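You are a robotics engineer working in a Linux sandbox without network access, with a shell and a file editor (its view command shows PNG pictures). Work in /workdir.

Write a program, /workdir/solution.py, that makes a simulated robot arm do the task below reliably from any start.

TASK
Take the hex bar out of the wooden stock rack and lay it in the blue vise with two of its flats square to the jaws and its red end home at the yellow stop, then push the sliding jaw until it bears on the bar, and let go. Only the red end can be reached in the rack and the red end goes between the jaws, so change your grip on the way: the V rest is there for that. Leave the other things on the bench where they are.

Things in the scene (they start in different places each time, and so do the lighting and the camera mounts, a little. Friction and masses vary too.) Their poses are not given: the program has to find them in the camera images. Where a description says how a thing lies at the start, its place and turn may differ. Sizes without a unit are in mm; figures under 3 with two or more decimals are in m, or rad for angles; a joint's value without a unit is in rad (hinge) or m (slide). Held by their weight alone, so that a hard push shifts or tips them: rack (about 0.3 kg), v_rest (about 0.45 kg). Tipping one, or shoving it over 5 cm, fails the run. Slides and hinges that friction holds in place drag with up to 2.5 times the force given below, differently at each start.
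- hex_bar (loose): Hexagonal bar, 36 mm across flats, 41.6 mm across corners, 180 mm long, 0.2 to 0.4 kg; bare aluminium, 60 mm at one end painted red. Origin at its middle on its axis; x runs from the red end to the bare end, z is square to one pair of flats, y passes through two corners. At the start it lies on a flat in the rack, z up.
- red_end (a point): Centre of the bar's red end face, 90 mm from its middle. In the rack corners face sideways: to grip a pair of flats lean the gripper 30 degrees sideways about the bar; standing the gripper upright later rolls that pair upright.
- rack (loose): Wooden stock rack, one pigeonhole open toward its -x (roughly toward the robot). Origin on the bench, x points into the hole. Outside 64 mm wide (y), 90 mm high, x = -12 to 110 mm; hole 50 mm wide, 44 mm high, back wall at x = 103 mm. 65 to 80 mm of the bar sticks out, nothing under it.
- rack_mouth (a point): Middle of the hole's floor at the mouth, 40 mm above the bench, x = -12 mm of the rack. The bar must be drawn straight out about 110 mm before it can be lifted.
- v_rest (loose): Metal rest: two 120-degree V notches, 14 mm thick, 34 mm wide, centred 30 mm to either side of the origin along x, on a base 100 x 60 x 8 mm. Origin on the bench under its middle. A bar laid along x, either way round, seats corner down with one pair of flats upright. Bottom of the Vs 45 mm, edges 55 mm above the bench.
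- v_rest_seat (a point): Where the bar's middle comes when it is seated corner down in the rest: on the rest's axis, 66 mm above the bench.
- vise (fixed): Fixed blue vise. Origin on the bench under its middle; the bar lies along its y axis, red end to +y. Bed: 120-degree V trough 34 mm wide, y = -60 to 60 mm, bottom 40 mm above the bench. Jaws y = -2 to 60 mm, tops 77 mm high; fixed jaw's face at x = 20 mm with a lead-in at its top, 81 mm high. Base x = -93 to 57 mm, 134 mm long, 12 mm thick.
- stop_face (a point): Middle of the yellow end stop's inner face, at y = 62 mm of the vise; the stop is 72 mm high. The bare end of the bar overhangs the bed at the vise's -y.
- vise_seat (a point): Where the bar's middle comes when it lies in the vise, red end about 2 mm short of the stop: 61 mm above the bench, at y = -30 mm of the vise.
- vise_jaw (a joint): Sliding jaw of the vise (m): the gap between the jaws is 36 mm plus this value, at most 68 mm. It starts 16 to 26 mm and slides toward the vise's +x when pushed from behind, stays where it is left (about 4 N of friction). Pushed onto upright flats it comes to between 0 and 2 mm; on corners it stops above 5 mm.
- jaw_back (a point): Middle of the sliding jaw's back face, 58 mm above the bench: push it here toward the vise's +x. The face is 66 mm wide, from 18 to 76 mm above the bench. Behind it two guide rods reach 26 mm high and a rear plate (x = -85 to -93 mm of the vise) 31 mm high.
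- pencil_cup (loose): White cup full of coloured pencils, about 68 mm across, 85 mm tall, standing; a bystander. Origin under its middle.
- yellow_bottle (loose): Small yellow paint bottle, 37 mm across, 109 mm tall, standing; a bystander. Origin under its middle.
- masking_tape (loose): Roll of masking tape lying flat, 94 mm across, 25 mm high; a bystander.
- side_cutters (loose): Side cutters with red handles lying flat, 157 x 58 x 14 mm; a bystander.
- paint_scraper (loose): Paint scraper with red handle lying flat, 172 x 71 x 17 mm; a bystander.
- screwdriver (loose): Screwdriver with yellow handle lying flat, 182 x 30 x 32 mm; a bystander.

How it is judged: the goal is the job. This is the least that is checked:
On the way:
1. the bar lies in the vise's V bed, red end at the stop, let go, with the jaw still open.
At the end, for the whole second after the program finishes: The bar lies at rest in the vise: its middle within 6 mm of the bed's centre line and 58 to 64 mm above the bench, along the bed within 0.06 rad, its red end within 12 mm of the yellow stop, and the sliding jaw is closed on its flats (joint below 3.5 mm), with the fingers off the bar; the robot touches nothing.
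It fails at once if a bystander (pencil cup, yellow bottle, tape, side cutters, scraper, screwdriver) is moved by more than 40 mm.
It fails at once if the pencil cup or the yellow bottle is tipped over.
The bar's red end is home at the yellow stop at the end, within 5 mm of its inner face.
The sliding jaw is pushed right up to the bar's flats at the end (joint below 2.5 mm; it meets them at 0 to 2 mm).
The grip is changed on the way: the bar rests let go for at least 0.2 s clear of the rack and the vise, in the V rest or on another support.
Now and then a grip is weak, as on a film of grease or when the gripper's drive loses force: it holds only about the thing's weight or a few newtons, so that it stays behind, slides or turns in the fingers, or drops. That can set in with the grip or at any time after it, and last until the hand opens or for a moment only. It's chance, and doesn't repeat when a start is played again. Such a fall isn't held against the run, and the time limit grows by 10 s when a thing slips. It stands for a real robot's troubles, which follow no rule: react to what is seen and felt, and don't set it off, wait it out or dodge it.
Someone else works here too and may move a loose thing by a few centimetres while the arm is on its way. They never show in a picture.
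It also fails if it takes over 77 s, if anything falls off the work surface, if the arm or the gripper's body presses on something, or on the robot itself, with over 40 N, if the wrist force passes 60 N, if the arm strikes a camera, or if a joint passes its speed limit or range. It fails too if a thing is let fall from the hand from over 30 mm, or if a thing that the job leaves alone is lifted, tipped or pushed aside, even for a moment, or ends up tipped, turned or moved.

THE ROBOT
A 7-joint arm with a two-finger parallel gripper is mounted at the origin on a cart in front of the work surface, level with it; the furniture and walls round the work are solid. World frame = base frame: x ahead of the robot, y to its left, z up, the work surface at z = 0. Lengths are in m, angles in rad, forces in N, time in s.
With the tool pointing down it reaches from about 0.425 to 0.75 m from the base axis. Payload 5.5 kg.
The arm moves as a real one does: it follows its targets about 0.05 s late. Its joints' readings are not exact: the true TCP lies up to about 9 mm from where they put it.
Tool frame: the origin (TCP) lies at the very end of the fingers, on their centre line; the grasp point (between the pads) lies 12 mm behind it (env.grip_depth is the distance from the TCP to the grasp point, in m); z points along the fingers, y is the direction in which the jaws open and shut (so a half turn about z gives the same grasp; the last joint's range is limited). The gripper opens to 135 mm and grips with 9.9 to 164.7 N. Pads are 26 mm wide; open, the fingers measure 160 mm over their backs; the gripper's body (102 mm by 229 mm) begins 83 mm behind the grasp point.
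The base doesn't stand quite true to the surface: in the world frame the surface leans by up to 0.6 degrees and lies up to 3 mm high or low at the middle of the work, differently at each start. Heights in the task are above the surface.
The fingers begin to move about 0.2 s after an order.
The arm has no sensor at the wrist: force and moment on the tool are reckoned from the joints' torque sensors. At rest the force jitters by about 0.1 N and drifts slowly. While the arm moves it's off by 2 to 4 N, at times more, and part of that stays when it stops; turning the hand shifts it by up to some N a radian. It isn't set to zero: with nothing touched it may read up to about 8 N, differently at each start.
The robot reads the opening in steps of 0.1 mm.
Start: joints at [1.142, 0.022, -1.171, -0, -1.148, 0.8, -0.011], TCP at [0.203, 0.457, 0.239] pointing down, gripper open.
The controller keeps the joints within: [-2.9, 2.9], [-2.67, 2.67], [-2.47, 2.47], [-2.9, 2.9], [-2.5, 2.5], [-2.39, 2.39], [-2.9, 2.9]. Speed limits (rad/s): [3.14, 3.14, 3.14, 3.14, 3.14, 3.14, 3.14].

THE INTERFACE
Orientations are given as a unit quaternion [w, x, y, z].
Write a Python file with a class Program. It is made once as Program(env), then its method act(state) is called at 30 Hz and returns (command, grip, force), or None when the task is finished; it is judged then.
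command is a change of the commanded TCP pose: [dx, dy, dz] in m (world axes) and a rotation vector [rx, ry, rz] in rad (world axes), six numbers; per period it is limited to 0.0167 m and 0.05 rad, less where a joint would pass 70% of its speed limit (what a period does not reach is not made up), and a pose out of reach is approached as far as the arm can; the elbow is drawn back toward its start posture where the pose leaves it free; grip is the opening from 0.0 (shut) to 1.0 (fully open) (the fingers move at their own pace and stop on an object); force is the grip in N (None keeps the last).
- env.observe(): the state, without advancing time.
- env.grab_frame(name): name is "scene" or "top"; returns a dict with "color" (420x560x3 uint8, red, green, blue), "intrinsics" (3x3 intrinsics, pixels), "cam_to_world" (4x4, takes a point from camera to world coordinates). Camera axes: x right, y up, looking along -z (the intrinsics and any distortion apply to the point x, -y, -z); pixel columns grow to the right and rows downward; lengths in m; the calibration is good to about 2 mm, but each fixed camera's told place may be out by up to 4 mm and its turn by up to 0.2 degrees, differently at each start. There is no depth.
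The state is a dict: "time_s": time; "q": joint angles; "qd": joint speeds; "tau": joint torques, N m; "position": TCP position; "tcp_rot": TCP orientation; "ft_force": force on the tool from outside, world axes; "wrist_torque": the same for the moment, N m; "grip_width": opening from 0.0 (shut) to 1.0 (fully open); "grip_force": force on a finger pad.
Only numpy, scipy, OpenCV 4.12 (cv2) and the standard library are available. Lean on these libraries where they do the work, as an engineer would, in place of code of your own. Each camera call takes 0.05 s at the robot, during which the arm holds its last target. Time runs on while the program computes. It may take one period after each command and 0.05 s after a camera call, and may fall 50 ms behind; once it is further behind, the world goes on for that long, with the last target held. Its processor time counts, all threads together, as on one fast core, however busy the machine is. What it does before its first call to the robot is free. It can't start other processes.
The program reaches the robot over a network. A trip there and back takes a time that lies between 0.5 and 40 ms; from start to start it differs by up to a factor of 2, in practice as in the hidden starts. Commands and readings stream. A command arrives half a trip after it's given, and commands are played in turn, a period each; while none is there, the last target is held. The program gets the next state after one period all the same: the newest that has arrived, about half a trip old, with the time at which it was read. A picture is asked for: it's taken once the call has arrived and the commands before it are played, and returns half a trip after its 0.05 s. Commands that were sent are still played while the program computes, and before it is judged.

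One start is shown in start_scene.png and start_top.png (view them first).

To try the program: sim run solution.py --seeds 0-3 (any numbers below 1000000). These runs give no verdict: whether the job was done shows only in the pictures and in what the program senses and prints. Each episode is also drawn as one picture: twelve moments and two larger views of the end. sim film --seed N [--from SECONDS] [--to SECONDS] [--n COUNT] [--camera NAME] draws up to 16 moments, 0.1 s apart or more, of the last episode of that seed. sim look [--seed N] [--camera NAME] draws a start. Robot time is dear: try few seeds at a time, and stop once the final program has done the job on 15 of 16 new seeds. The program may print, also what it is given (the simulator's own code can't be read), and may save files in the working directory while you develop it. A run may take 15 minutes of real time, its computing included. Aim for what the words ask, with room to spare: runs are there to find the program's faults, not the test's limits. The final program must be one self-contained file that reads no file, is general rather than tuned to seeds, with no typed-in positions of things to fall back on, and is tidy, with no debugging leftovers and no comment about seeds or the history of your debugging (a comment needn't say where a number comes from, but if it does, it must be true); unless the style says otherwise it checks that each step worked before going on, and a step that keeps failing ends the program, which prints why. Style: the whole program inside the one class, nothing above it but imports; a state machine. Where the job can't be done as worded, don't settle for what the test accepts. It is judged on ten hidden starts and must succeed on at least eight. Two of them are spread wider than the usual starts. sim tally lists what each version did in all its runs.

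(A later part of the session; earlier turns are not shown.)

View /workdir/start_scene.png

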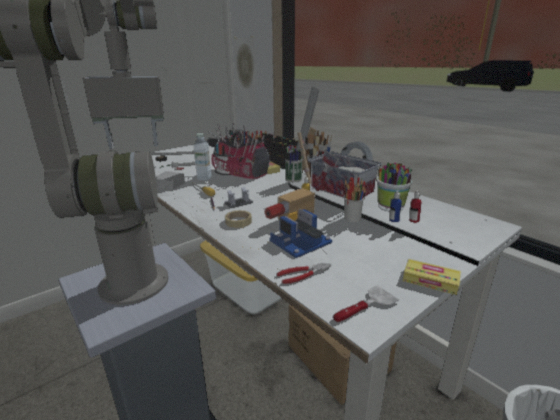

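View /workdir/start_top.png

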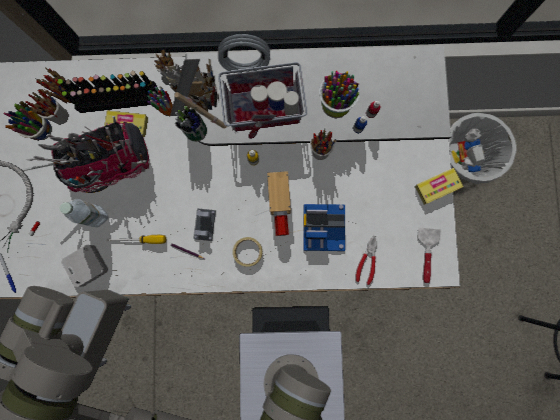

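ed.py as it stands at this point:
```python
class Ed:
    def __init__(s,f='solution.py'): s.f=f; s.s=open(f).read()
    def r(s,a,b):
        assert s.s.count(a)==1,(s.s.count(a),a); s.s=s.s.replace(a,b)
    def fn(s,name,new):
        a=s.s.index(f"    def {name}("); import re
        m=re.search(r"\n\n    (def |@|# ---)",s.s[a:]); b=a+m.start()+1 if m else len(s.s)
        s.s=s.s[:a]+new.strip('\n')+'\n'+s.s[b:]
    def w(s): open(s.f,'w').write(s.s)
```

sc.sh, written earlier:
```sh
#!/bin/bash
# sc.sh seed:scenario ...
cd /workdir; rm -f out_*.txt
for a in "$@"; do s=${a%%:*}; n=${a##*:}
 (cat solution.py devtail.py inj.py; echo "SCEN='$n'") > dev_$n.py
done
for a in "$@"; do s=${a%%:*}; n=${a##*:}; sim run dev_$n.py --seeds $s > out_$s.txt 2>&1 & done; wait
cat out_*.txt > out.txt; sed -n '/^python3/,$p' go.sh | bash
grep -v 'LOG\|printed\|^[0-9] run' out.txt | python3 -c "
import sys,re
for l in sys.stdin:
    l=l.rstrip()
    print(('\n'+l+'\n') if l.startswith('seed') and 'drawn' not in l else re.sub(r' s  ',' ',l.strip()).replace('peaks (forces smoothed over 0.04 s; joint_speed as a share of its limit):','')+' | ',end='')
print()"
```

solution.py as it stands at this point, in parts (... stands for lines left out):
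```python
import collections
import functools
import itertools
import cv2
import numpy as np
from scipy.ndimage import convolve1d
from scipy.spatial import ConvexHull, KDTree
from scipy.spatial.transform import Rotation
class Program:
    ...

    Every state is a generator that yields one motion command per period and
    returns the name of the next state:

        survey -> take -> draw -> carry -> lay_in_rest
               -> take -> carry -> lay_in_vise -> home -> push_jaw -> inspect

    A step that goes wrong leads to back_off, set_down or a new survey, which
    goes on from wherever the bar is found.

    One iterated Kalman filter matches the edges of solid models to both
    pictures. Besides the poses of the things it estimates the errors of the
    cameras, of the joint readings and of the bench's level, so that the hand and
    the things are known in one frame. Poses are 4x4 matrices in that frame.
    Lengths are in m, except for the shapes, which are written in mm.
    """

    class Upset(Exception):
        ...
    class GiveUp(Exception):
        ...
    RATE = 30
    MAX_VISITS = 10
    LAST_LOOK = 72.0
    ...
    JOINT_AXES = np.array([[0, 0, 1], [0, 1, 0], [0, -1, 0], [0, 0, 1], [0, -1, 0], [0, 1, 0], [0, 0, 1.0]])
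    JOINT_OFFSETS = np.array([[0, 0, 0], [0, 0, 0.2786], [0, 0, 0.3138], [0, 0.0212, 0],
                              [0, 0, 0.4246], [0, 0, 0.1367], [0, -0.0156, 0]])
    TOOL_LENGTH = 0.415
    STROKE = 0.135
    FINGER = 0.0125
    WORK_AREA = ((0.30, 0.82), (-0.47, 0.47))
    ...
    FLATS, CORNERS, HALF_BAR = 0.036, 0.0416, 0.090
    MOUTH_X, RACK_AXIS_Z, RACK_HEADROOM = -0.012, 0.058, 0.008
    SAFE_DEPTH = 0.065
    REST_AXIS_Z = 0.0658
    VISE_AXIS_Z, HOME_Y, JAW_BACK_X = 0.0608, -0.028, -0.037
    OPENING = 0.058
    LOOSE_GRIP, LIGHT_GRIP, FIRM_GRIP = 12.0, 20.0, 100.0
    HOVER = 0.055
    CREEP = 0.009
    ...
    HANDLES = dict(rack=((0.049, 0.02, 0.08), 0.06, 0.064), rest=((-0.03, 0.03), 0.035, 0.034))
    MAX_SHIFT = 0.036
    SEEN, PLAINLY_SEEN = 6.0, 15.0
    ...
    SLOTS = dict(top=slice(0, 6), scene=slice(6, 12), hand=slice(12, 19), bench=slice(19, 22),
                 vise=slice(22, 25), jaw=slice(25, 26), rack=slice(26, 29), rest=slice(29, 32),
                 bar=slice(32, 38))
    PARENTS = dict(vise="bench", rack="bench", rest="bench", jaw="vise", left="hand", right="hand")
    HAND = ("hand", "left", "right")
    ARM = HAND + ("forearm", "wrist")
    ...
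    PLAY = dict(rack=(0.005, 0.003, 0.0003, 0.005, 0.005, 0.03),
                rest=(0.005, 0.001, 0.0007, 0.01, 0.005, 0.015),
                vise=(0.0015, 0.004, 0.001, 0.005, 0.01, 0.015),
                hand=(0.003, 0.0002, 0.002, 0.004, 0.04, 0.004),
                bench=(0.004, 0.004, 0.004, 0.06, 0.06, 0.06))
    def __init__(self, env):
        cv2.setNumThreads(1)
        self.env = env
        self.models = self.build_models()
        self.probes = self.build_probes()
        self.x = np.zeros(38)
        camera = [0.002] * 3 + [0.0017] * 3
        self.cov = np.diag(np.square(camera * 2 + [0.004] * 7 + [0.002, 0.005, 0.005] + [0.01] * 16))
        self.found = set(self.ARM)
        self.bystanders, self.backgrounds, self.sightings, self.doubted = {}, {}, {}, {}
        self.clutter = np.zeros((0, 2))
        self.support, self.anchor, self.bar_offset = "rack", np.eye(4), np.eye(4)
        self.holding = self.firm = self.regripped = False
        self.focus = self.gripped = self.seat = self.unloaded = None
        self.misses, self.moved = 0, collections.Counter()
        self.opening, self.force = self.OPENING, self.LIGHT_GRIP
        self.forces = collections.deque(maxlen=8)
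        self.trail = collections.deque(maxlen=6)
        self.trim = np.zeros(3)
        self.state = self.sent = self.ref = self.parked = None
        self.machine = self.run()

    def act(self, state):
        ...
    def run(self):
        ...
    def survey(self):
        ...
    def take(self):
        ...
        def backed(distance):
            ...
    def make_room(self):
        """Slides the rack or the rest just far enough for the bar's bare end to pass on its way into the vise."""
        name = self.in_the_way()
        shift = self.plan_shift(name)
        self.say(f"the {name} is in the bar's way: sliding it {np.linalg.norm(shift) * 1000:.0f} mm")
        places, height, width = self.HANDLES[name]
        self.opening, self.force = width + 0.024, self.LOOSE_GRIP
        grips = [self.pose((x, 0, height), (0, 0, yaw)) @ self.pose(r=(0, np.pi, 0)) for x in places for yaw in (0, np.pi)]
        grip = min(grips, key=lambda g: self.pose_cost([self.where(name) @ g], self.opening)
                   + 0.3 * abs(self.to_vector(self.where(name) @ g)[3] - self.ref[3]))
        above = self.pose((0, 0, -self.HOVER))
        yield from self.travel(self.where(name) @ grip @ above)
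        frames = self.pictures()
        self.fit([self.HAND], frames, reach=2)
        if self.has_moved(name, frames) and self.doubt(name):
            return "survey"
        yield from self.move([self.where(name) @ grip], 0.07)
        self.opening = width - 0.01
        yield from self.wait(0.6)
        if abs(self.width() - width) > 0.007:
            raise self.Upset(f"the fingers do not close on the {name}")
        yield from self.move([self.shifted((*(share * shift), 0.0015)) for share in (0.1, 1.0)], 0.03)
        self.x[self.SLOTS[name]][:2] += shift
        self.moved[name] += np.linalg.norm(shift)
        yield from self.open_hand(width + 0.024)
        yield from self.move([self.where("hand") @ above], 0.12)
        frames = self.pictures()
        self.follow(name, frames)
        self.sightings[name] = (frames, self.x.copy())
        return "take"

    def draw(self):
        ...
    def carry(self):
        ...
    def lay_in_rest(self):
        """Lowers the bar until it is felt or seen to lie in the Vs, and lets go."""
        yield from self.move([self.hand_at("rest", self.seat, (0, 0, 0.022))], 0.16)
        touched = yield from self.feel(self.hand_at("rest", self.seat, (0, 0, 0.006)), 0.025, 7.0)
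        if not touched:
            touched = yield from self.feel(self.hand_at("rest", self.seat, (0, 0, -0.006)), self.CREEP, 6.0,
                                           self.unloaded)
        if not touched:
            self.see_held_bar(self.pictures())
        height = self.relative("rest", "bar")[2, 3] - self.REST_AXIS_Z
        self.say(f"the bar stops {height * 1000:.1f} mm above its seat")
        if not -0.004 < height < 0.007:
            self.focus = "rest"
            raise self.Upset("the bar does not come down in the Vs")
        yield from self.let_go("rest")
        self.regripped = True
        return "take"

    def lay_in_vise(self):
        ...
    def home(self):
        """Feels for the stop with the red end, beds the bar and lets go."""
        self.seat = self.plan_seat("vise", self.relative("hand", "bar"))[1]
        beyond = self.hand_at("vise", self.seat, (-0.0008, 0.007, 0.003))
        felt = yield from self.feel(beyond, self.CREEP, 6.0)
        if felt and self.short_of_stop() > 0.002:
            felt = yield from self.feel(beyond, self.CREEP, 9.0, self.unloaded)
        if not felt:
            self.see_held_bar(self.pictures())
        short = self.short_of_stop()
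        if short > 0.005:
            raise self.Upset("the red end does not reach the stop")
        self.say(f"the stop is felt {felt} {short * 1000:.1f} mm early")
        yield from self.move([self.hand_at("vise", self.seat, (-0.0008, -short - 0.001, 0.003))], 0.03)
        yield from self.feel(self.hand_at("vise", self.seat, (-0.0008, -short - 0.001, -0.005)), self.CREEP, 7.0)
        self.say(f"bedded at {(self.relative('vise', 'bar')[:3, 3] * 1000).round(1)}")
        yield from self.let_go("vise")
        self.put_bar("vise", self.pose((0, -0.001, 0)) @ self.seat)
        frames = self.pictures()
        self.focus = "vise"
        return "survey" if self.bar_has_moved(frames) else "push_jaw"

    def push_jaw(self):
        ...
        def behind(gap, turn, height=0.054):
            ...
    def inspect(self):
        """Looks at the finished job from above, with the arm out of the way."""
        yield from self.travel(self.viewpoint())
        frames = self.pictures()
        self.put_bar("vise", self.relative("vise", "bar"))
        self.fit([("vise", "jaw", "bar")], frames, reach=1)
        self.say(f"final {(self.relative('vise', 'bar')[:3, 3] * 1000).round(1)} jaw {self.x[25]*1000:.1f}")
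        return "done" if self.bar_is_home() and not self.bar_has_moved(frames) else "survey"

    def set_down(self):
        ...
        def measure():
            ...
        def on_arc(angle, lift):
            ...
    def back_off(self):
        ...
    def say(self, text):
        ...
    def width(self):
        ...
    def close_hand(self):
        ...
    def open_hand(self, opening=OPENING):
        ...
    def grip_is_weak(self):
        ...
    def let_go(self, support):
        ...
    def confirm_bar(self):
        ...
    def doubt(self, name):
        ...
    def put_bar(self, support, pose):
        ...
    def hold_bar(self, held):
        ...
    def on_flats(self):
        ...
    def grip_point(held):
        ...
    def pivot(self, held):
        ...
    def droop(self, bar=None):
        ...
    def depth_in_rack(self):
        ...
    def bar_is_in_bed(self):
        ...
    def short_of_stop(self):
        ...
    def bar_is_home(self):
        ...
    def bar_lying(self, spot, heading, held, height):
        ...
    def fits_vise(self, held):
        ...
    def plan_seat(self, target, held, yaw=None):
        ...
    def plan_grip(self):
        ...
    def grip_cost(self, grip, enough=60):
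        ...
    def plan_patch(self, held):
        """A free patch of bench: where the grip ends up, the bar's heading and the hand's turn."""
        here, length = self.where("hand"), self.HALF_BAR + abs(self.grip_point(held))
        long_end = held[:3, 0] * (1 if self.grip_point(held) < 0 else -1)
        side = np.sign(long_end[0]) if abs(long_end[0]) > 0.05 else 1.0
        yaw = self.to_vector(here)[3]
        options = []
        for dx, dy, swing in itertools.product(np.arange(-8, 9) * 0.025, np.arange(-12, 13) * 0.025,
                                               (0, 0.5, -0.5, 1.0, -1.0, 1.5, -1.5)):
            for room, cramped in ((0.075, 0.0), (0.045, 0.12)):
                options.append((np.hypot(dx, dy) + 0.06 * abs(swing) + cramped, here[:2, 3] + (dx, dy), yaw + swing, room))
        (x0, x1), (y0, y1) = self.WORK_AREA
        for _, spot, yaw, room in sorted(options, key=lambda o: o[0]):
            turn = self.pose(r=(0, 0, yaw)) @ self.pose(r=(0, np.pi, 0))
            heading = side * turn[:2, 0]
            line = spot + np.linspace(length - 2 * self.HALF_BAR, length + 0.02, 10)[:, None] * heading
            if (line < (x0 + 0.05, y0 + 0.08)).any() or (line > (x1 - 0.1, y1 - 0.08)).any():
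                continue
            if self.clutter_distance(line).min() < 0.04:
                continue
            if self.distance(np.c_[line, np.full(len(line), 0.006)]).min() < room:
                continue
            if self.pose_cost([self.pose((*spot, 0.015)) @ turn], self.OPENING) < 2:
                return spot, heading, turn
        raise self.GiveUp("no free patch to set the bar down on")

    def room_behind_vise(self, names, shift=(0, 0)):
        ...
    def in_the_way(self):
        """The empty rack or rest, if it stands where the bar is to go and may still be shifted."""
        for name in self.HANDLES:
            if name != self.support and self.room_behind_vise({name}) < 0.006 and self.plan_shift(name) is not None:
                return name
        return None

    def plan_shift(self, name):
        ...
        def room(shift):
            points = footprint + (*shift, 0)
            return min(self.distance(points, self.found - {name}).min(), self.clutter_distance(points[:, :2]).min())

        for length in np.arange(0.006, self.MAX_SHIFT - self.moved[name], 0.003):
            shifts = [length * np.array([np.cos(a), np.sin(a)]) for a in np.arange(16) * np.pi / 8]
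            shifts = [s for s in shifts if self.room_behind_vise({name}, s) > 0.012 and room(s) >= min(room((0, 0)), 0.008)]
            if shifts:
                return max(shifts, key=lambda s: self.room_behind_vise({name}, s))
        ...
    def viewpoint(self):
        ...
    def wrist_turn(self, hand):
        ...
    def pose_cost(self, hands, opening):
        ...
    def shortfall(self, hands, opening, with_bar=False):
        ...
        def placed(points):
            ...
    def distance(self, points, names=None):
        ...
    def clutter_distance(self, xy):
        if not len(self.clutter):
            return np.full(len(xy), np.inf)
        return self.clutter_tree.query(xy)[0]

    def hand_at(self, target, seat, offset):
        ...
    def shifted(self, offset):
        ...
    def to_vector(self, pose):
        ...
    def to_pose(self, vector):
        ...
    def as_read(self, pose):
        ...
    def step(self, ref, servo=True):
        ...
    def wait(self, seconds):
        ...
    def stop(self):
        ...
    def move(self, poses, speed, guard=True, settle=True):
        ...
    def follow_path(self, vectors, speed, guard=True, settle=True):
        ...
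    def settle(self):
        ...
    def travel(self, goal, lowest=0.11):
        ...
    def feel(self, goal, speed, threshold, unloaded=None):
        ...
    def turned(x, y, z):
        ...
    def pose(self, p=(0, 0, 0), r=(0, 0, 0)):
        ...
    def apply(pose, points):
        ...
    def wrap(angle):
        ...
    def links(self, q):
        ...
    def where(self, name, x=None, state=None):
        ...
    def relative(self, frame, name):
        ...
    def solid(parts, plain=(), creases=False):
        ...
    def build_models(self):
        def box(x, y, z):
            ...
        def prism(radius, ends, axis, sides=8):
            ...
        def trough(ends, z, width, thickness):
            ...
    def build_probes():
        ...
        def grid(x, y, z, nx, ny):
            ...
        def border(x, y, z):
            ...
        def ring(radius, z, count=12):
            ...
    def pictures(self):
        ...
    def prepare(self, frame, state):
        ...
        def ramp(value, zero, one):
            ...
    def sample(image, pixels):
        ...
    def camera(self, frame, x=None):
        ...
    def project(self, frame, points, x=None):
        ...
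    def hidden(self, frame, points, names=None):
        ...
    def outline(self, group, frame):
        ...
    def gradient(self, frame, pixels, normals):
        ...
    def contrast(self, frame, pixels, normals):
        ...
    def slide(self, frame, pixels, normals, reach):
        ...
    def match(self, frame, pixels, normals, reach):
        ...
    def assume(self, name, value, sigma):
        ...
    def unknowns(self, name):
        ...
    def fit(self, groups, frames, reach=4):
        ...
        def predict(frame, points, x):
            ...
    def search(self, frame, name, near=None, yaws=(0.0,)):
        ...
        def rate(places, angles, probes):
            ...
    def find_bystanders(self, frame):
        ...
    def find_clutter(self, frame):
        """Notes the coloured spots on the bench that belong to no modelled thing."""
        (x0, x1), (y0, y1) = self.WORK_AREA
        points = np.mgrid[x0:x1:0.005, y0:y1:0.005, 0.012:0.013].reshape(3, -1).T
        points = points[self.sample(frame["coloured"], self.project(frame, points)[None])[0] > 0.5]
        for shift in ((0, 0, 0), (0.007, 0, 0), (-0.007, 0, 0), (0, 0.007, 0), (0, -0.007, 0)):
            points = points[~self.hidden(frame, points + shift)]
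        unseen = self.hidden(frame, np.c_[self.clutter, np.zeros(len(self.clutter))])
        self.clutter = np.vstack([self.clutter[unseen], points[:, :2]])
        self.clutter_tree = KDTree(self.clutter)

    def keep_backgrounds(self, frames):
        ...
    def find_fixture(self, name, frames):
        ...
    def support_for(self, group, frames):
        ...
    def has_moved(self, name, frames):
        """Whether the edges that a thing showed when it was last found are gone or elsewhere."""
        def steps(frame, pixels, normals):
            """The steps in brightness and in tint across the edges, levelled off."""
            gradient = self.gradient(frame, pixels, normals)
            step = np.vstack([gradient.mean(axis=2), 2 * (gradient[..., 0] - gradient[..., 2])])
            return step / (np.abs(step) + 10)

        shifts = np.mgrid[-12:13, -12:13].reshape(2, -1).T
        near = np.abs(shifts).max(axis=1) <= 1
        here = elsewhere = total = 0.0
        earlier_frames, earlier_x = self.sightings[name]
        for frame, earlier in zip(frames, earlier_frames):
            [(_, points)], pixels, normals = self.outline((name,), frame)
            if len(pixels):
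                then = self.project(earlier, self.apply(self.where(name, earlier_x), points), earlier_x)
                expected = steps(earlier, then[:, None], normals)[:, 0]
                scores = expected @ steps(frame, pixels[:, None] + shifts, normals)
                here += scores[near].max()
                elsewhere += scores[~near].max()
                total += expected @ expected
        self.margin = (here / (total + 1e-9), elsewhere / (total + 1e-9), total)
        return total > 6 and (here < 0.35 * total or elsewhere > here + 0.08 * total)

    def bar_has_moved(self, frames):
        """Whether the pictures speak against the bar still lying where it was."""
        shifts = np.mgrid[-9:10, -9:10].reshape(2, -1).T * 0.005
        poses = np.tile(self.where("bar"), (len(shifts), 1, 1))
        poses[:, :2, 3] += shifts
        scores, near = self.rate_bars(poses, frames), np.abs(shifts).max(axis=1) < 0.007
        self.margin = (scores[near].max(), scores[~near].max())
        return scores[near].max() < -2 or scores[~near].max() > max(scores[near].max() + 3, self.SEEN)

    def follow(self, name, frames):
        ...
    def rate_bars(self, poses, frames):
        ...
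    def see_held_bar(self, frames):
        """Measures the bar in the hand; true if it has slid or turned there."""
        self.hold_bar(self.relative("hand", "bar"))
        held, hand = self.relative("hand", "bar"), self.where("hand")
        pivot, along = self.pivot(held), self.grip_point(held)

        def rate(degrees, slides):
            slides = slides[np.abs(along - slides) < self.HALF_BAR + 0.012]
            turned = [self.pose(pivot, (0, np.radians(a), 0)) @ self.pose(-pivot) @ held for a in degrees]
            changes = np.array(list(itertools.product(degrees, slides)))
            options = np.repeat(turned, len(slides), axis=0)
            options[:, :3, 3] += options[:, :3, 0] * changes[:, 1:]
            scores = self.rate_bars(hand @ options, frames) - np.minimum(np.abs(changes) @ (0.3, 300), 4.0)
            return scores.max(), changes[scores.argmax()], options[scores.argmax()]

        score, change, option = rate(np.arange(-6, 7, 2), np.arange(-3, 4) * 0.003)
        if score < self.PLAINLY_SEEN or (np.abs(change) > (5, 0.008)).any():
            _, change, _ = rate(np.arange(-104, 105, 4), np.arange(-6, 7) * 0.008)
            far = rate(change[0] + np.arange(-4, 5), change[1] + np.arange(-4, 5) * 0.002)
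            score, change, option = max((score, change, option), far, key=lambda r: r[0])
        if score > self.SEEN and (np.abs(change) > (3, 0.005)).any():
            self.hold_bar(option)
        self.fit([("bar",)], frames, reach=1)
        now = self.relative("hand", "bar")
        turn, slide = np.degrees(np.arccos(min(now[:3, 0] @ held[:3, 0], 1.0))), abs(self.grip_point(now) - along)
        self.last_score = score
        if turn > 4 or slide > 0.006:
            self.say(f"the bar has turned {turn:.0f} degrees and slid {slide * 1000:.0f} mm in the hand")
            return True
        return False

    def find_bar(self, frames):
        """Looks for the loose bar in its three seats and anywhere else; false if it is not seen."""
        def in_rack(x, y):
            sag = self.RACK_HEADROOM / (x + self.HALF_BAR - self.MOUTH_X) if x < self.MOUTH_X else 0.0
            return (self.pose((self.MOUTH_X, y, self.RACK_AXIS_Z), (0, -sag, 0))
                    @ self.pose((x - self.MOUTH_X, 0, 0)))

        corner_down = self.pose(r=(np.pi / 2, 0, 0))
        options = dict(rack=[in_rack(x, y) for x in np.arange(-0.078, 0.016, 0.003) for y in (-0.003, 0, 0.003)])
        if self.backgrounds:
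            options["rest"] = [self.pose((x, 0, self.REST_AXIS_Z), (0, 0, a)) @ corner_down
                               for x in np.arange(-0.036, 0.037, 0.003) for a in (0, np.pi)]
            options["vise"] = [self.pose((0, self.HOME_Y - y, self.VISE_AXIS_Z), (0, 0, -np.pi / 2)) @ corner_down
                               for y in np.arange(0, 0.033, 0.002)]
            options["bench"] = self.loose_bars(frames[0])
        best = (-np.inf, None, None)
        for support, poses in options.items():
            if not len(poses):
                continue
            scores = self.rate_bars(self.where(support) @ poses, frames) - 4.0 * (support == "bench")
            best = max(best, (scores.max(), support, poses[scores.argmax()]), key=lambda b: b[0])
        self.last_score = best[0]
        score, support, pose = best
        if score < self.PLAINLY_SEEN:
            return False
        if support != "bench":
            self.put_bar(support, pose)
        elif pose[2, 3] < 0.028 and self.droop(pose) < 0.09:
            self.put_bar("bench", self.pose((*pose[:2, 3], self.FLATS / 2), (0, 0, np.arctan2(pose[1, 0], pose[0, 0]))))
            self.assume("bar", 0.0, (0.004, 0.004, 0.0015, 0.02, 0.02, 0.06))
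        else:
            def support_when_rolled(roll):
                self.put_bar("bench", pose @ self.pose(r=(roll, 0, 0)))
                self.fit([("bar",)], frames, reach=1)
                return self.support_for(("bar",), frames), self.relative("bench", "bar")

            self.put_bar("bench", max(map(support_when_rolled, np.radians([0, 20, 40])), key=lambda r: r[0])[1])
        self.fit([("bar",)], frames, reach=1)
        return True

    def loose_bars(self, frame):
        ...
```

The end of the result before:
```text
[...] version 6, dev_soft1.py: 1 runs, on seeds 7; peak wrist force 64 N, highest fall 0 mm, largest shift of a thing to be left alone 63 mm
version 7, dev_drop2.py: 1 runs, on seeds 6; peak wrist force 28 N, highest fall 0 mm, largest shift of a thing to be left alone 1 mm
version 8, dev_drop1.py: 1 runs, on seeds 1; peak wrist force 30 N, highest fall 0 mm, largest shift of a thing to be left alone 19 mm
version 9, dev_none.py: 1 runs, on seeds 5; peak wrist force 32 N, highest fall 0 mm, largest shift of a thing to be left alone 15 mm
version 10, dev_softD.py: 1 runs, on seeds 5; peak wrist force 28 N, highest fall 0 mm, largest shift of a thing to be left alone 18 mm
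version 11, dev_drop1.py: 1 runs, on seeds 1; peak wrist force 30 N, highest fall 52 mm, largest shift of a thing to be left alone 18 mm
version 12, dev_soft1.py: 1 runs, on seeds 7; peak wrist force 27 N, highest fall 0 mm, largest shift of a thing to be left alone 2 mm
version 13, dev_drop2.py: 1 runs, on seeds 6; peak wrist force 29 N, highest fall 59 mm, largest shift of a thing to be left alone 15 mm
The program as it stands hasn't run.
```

```bash
cd /workdir && cat off.py t6.py; sed -n 1168,1200p solution.py; sed -n 1440,1470p solution.py; ls data | head -50; sim --help 2>&1 | head -40
```

```text
import pickle,cv2,numpy as np,time,sys
from solution import Program
np.set_printoptions(precision=4,suppress=True,linewidth=170)
def draw(s,f,names,c,h=50,z=6):
    u0=np.round(s.project(f,np.array(c))).astype(int)-h
    im=cv2.copyMakeBorder(f['color'][:,:,::-1],200,200,200,200,0)[u0[1]+200:u0[1]+200+2*h,u0[0]+200:u0[0]+200+2*h]
    im=cv2.resize((255*(im/225).clip(0,1)**.7).astype('u1'),None,fx=z,fy=z,interpolation=cv2.INTER_CUBIC)
    for nm in names:
        if nm in s.found:
            if len(s.models[nm]['edges']): U=s.outline((nm,),f)[1]
            else: U=s.project(f,s.apply(s.where(nm),np.vstack(s.models[nm]['corners'])))
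            for u in U: cv2.circle(im,tuple(np.round((u-u0+.5)*z-.5).astype(int)),1,(255,0,255) if nm=='bar' else (0,255,0),-1)
    return im
BG={}
def restore(shot,key='snap',first=None):
    p=Program(None)
    if first is not None:
        q,F=restore(first,'after'); q.keep_backgrounds(F); p.backgrounds=q.backgrounds
    for k,v in shot[key].items(): setattr(p,k,v.copy() if hasattr(v,'copy') else v)
    from scipy.spatial import KDTree
    p.clutter_tree=KDTree(p.clutter)
    p.state=shot['state']; return p,[p.prepare(dict(f),p.state) for f in shot['frames']]
class Env:
    def __init__(s,fr,st): s.fr,s.st=fr,st
    def grab_frame(s,n): return s.fr[n][0]
    def observe(s): return s.st
from off import *
L=[]
for i in range(8):
    fr,st=pickle.load(open(f'data/s{i}.pkl','rb')); p=Program(Env(fr,st)); t=time.time(); p.act(st); print(time.time()-t,p.bystanders,len(p.clutter))
    t=time.time(); g=p.plan_grip(); print(p.last_score); print(time.time()-t,p.to_vector(p.where('bar')@g),g[0,3],p.grip_cost(g),p.relative('rack','bar')[:3,3])
    F=p.pictures(); L.append(draw(p,F[1],['cup','bottle'],[.7,0,.07],60,4))
cv2.imwrite('z.png',np.vstack([np.hstack(L[:4]),np.hstack(L[4:])]))
        parent = self.support if name == "bar" else self.PARENTS.get(name)
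        own = set(range(len(self.x))[self.SLOTS.get(name, slice(0))])
        return own | self.unknowns(parent) if parent else own

    def fit(self, groups, frames, reach=4):
        """Updates the filter from the outlines of groups of bodies, found within reach pixels."""
        views = []
        for frame, group in itertools.product(frames, groups):
            points, pixels, normals = self.outline(group, frame)
            if len(pixels) >= 15:
                shifts, scores = self.slide(frame, pixels, normals, reach)
                shift = shifts[np.argmax(scores - 0.001 * np.sum(shifts ** 2, axis=1))]
                unknowns = set().union(*map(self.unknowns, (frame["name"], *group)))
                views.append((frame, points, normals, shift, unknowns))

        def predict(frame, points, x):
            placed = [self.apply(self.where(name, x, frame["state"]), p) for name, p in points if len(p)]
            return self.project(frame, np.vstack(placed), x)

        jacobians = []
        for frame, points, normals, _, unknowns in views:
            pixels, jacobian = predict(frame, points, self.x), np.zeros((len(normals), len(self.x)))
            for k in unknowns:
                nudged = predict(frame, points, self.x + 1e-5 * np.eye(len(self.x))[k])
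                jacobian[:, k] = np.sum((nudged - pixels) * normals, axis=1) / 1e-5
            jacobians.append(jacobian)
        prior, prior_information = self.x.copy(), np.linalg.inv(self.cov)
        for shifted, window, tolerance in ((1, 2.0, 1.5), (0, 1.5, 0.8), (0, 1.5, 0.6), (0, 1.5, 0.6)):
            information, pull = prior_information.copy(), prior_information @ (prior - self.x)
            for (frame, points, normals, shift, _), jacobian in zip(views, jacobians):
                pixels = predict(frame, points, self.x)
                offset, weight = self.match(frame, pixels + shifted * shift, normals, window)
                weight = (weight / (1 + (offset / tolerance) ** 2))[:, None]
            self.assume("bar", 0.0, (0.004, 0.004, 0.0015, 0.02, 0.02, 0.06))
        else:
            def support_when_rolled(roll):
                self.put_bar("bench", pose @ self.pose(r=(roll, 0, 0)))
                self.fit([("bar",)], frames, reach=1)
                return self.support_for(("bar",), frames), self.relative("bench", "bar")

            self.put_bar("bench", max(map(support_when_rolled, np.radians([0, 20, 40])), key=lambda r: r[0])[1])
        self.fit([("bar",)], frames, reach=1)
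        return True

    def loose_bars(self, frame):
        """Poses that put the red end where the top camera sees it, with something under each half of the bar."""
        place, _ = self.search(frame, "red_end", yaws=np.radians(np.arange(0, 180, 10)))
        to_bench = np.linalg.inv(self.where("bench"))
        eye, seen = self.apply(to_bench, np.array([self.camera(frame)[:3, 3], (*place[:2], 0.05)]))
        heights, yaws, pitches = np.meshgrid(np.arange(self.FLATS / 2, 0.115, 0.006),
                                             place[2] + np.radians([a + b for a in (0, 180) for b in range(-9, 10, 3)]),
                                             np.radians(np.arange(-48, 49, 4)))
        red = eye + (seen - eye) * ((heights.ravel() - eye[2]) / (seen[2] - eye[2]))[:, None]
        poses = np.tile(np.eye(4), (len(red), 1, 1))
        poses[:, :3, :3] = Rotation.from_euler("ZY", np.c_[yaws.ravel(), pitches.ravel()]).as_matrix()
        poses[:, :3, 3] = red + 0.06 * poses[:, :3, 0]
        axes = poses[:, None, :3, 3] + np.linspace(-0.09, 0.09, 12)[:, None] * poses[:, None, :3, 0]
        keep = axes[..., 2].min(axis=1) > 0.011
        poses, axes = poses[keep], axes[keep].reshape(-1, 3)
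        gaps = np.minimum(axes[:, 2], self.distance(self.apply(self.where("bench"), axes))).reshape(len(poses), -1)
        on_clutter = ((self.clutter_distance(axes[:, :2]) < 0.012) & (axes[:, 2] < 0.055)).reshape(gaps.shape)
        borne = (gaps < self.CORNERS / 2 + 0.003) | on_clutter
        return poses[(gaps.min(axis=1) > 0.008) & borne[:, :6].any(axis=1) & borne[:, 6:].any(axis=1)]
ex.pkl
lock0
lock1
lock2
lock3
run0.pkl
run1.pkl
run2.pkl
run3.pkl
run4.pkl
run5.pkl
run6.pkl
run7.pkl
s0.pkl
s1.pkl
s2.pkl
s3.pkl
s4.pkl
s5.pkl
s6.pkl
s7.pkl
usage: sim [-h] {run,look,film,tally} ...

positional arguments:
  {run,look,film,tally}

options:
  -h, --help            show this help message and exit
```

```bash
cd /workdir && export OMP_NUM_THREADS=1; cat > t10.py <<'E'
from off import *
L=[]
for i in range(8):
    fr,st=pickle.load(open(f'data/s{i}.pkl','rb')); p=Program(Env(fr,st)); p.act(st)
    r=p.relative('vise','rack'); 
    print(i,'room',[round(1000*p.room_behind_vise({n}),1) for n in('rack','rest','cup','bottle')], p.in_the_way(), p.apply(r,np.array([[x,y,0] for x in(-.012,.11) for y in(-.032,.032)]))[:,:2].round(3).tolist())
    F=p.pictures(); im=draw(p,F[0],['vise','rack'],p.where('vise')[:3,3],100,2)
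    pts=p.apply(p.where('vise'),np.array([[x,y,.061] for x in(-.018,.018) for y in np.linspace(-.118,.062,20)]))
    u0=np.round(p.project(F[0],p.where('vise')[:3,3])).astype(int)-100
    for u in p.project(F[0],pts): cv2.circle(im,tuple(np.round((u-u0+.5)*2-.5).astype(int)),1,(255,0,255),-1)
    L.append(im)
cv2.imwrite('z.png',np.vstack([np.hstack(L[:4]),np.hstack(L[4:])]))
E
python3 t10.py | grep -v ' s  '
```

View /workdir/z.png

```text
0 room [np.float64(80.0), np.float64(80.0), np.float64(80.0), np.float64(80.0)] None [[0.072, -0.412], [0.061, -0.349], [0.192, -0.391], [0.181, -0.328]]
1 room [np.float64(-2.9), np.float64(80.0), np.float64(80.0), np.float64(80.0)] None [[0.021, -0.176], [0.017, -0.112], [0.143, -0.168], [0.138, -0.104]]
2 room [np.float64(80.0), np.float64(80.0), np.float64(80.0), np.float64(80.0)] None [[-0.119, 0.444], [-0.134, 0.506], [-0.0, 0.474], [-0.016, 0.536]]
3 room [np.float64(31.8), np.float64(80.0), np.float64(63.0), np.float64(80.0)] None [[-0.085, -0.2], [-0.068, -0.139], [0.033, -0.232], [0.05, -0.171]]
4 room [np.float64(80.0), np.float64(80.0), np.float64(80.0), np.float64(80.0)] None [[-0.002, 0.552], [0.027, 0.61], [0.107, 0.498], [0.136, 0.555]]
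5 room [np.float64(-3.6), np.float64(80.0), np.float64(80.0), np.float64(79.6)] None [[-0.106, -0.186], [-0.11, -0.122], [0.016, -0.178], [0.012, -0.114]]
6 room [np.float64(19.1), np.float64(80.0), np.float64(80.0), np.float64(72.7)] None [[-0.152, -0.201], [-0.151, -0.137], [-0.03, -0.201], [-0.029, -0.137]]
7 room [np.float64(80.0), np.float64(80.0), np.float64(80.0), np.float64(80.0)] None [[0.029, -0.453], [0.051, -0.393], [0.143, -0.496], [0.165, -0.436]]
```

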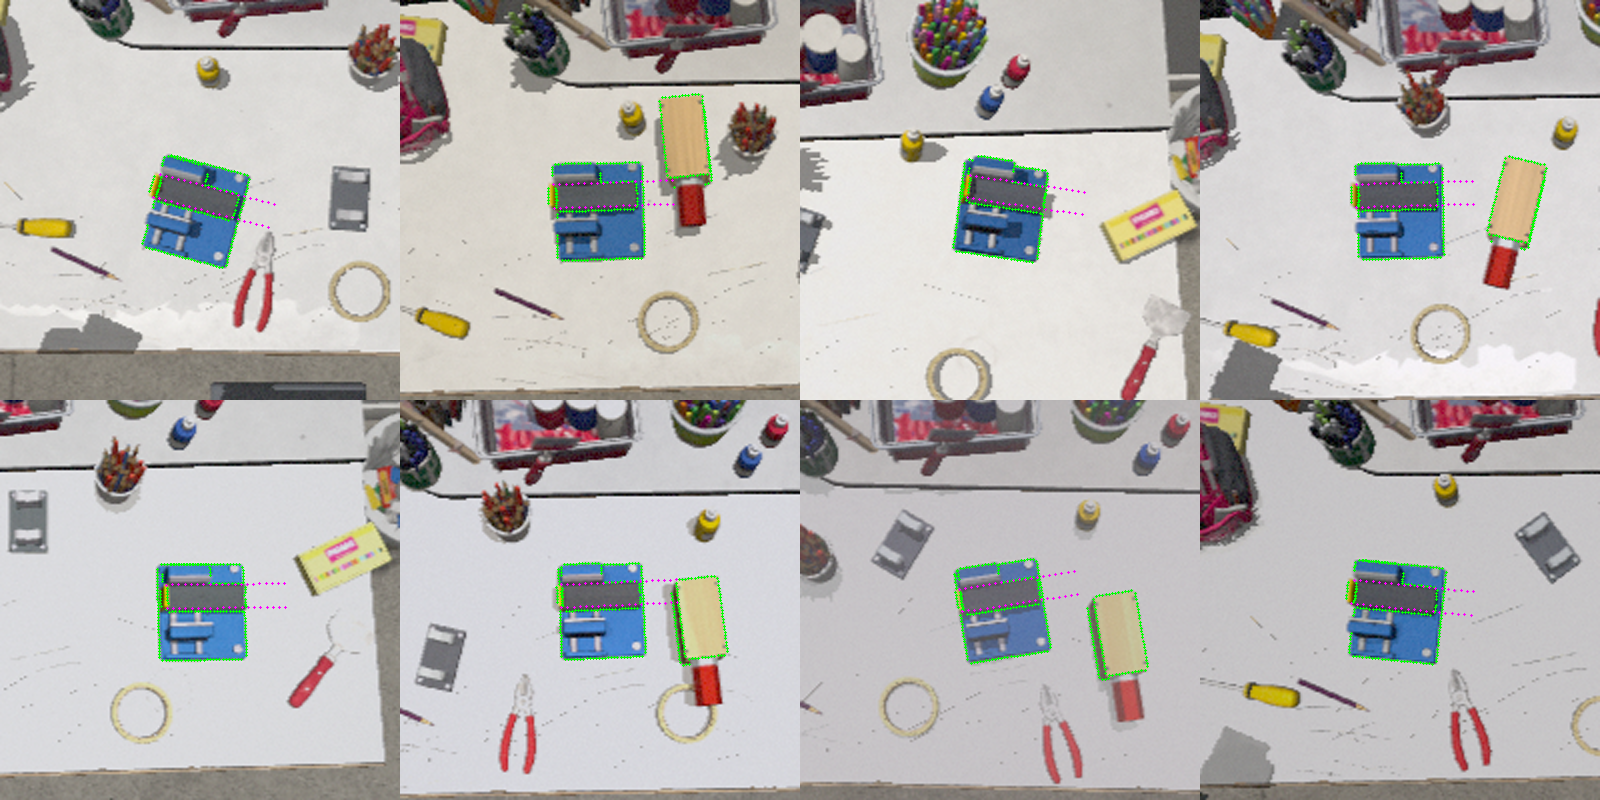

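```bash
cd /workdir && cp solution.py v5.py && cat > e20.py <<'E'
from ed import Ed
e=Ed()
e.r('''    A step that goes wrong leads to back_off, set_down or a new survey, which
    goes on from wherever the bar is found.
''','''    A step that goes wrong leads to back_off, set_down or a new survey, which
    goes on from wherever the bar is found. Only if the empty rack or rest stands
    where the clamped bar is to overhang the vise does make_room slide it aside.
''')
e.r('''        self.clutter = np.zeros((0, 2))
''','''        self.clutter = KDTree(np.zeros((0, 2)))
''')
e.r('''        if not len(self.clutter):
            return np.full(len(xy), np.inf)
        return self.clutter_tree.query(xy)[0]
''','''        return self.clutter.query(xy)[0]
''')
e.r('''        unseen = self.hidden(frame, np.c_[self.clutter, np.zeros(len(self.clutter))])
        self.clutter = np.vstack([self.clutter[unseen], points[:, :2]])
        self.clutter_tree = KDTree(self.clutter)
''','''        known = self.clutter.data
        unseen = self.hidden(frame, np.c_[known, np.zeros(len(known))])
        self.clutter = KDTree(np.vstack([known[unseen], points[:, :2]]))
''')
e.r('''        grips = [self.pose((x, 0, height), (0, 0, yaw)) @ self.pose(r=(0, np.pi, 0)) for x in places for yaw in (0, np.pi)]
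''','''        grips = [self.pose((x, 0, height), (0, 0, yaw)) @ self.pose(r=(0, np.pi, 0))
                 for x in places for yaw in (0, np.pi)]
''')
e.r('''[self.shifted((*(share * shift), 0.0015)) for share in (0.1, 1.0)], 0.03)''','''[self.shifted(self.where("bench")[:3, :2] @ shift)], 0.025)''')
e.r('''        self.say(f"the bar stops {height * 1000:.1f} mm above its seat")
        if not -0.004 < height < 0.007:''','''        if not -0.004 < height < 0.01:''')
e.r('''        self.say(f"the stop is felt {felt} {short * 1000:.1f} mm early")
''','')
e.r('''        self.say(f"bedded at {(self.relative('vise', 'bar')[:3, 3] * 1000).round(1)}")
''','')
e.r('''        self.say(f"final {(self.relative('vise', 'bar')[:3, 3] * 1000).round(1)} jaw {self.x[25]*1000:.1f}")
''','''        self.say(f"the red end is seen {max(self.short_of_stop(), 0.0) * 1000:.1f} mm from the stop")
''')
e.r('''        self.margin = (here / (total + 1e-9), elsewhere / (total + 1e-9), total)
''','')
e.r("here < 0.35 * total","here < 0.3 * total")
e.r('''        self.margin = (scores[near].max(), scores[~near].max())
''','')
e.r('''        self.last_score = score
''','')
e.r('''        self.last_score = best[0]
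''','')
e.r('''self.room_behind_vise({name}) < 0.006 and''','''self.room_behind_vise({name}) < 0.005 and''')
e.r('''            shifts = [s for s in shifts if self.room_behind_vise({name}, s) > 0.012 and room(s) >= min(room((0, 0)), 0.008)]
''','''            shifts = [s for s in shifts
                      if self.room_behind_vise({name}, s) > 0.009 and room(s) >= min(room((0, 0)), 0.008)]
''')
e.r('''                options.append((np.hypot(dx, dy) + 0.06 * abs(swing) + cramped, here[:2, 3] + (dx, dy), yaw + swing, room))
''','''                cost = np.hypot(dx, dy) + 0.06 * abs(swing) + cramped
                options.append((cost, here[:2, 3] + (dx, dy), yaw + swing, room))
''')
e.w()
E
python3 e20.py; awk 'length>120{print FILENAME": "FNR": "length}' solution.py; python3 -m pyflakes solution.py; sed -i 's/^    p.clutter_tree=.*//' off.py
python3 - <<'E'
import re
s=open('/workdir/solution.py').read()
for n in set(re.findall(r'def (\w+)',s))|set(re.findall(r'\b([A-Z][A-Z_]{2,})\b',s))|set(re.findall(r'self\.(\w+)',s)):
    if len(re.findall(r'\b'+n+r'\b',s))<2: print('once',n)
from scipy.spatial import KDTree; import numpy as np,pickle
t=KDTree(np.zeros((0,2))); print(t.query(np.zeros((3,2)))[0],t.data.shape); pickle.dumps(t)
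E
cat >> devtail.py <<'E'
    def let_go(s,sup):
        s.say('  (let go at %s)'%(s.relative(sup,'bar')[:3,3]*1000).round(1)); s.msgs.pop(); yield from Base.let_go(s,sup)
E
bash sc.sh 5:none 100:weakE 101:dropV 102:move
```

```text
solution.py: 718: 121
solution.py: 1034: 121
once INTER_LINEAR
once act
once __init__
[inf inf inf] (0, 2)

seed 100: ran (49.17 s, 2.17 s of it while the program computed)
 {'wrist_N': 32.32, 'joint_speed': 0.62} | 0.0 survey | 0.1 the bar is found at the rack | 0.1 take | SCENARIO weakE | 7.2 draw | INJECT 7.8083 | 7.8 draw: the grip has gone weak | 7.8 back_off | 8.8 survey | 10.7 the bar is found at the rack | 10.7 take | 15.7 draw | 18.8 carry | 21.5 lay_in_rest | 24.4   (let go at [-8.5 -0.1 66.4]) | 25.3 take | 30.4 carry | 33.1 lay_in_vise | 35.7 home | 37.7   (let go at [  0.6 -27.3  63.5]) | 38.8 push_jaw | 44.8 the jaw bears at 1.3 mm | 46.3 inspect | 47.8 the red end is seen 0.3 mm from the stop | 47.8 done: the bar is clamped in the vise | seed 100 drawn, picture: /workdir/pics/film_28_100.png | 
seed 101: ran (47.45 s, 2.08 s of it while the program computed)
 {'wrist_N': 28.35, 'joint_speed': 0.5} | 0.0 survey | 0.1 the bar is found at the rack | 0.1 take | SCENARIO dropV | 6.8 draw | 10.2 carry | 12.7 lay_in_rest | 15.6   (let go at [ 7.7  0.  65.4]) | 16.6 take | 20.9 carry | 23.3 lay_in_vise | INJECT 23.3 | 24.2 lay_in_vise: the bar has slipped out of the fingers | 24.2 back_off | 25.4 survey | 27.4 the bar is found at the vise | 27.4 take | 32.6 home | 35.8   (let go at [ -0.3 -28.2  60.5]) | 36.9 push_jaw | 42.6 the jaw bears at 1.5 mm | 44.1 inspect | 46.1 the red end is seen 0.0 mm from the stop | 46.1 done: the bar is clamped in the vise | seed 101 drawn, picture: /workdir/pics/film_29_101.png | 
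seed 102: ran (45.99 s, 2.17 s of it while the program computed)
 {'wrist_N': 30.53, 'joint_speed': 0.58} | 0.0 survey | 0.1 the bar is found at the rack | 0.1 take | SCENARIO move | 3.2 the bar is not where it was | 3.2 survey | 5.2 the bar is found at the rack | 5.2 take | 10.3 draw | 13.5 carry | 16.0 the rest is not where it was | 16.0 survey | 17.9 carry | 20.1 lay_in_rest | 23.0   (let go at [-6.8 -0.1 66.7]) | 24.0 take | 28.7 carry | 31.1 lay_in_vise | 33.8 home | 35.9   (let go at [ -0.8 -27.2  63.9]) | 37.0 push_jaw | 41.4 the jaw bears at 2.1 mm | 43.0 inspect | 44.7 the red end is seen 0.0 mm from the stop | 44.7 done: the bar is clamped in the vise | seed 102 drawn, picture: /workdir/pics/film_30_102.png | 
seed 5: ran (74.22 s, 3.0 s of it while the program computed)
 {'wrist_N': 31.35, 'joint_speed': 0.39} | 0.0 survey | 0.1 the bar is found at the rack | 0.1 take | SCENARIO none | 6.9 draw | 10.0 carry | 13.1 lay_in_rest | 16.0   (let go at [ 5.8 -0.3 66.3]) | 17.0 take | 17.0 make_room | 17.0 the rack is in the bar's way: sliding it 15 mm | 20.9 make_room: the hand has run into something | 20.9 back_off | 21.8 survey | 22.9 the bar is found at the rest | 22.9 take | 22.9 make_room | 22.9 the rack is in the bar's way: sliding it 15 mm | 26.3 make_room: the hand has run into something | 26.3 back_off | 27.2 survey | 28.7 the bar is found at the rest | 28.7 take | 28.7 make_room | 28.7 the rack is in the bar's way: sliding it 15 mm | 31.9 make_room: the hand has run into something | 31.9 back_off | 32.8 survey | 33.9 the bar is found at the rest | 33.9 take | 33.9 make_room | 33.9 the rack is in the bar's way: sliding it 15 mm | 37.1 make_room: the hand has run into something | 37.1 back_off | 38.0 survey | 39.5 the bar is found at the rest | 39.5 take | 39.5 make_room | 39.5 the rack is in the bar's way: sliding it 15 mm | 42.7 make_room: the hand has run into something | 42.7 back_off | 43.6 survey | 45.0 the bar is found at the rest | 45.0 take | 45.0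 make_room | 45.0 the rack is in the bar's way: sliding it 15 mm | 50.6 take | 56.2 carry | 58.4 lay_in_vise | 61.1 home | 62.9   (let go at [ -0.1 -29.6  62.2]) | 64.0 push_jaw | 69.8 the jaw bears at 1.4 mm | 71.3 inspect | 72.9 the red end is seen 2.2 mm from the stop | 72.9 done: the bar is clamped in the vise | seed 5 drawn, picture: /workdir/pics/film_31_5.png |
```

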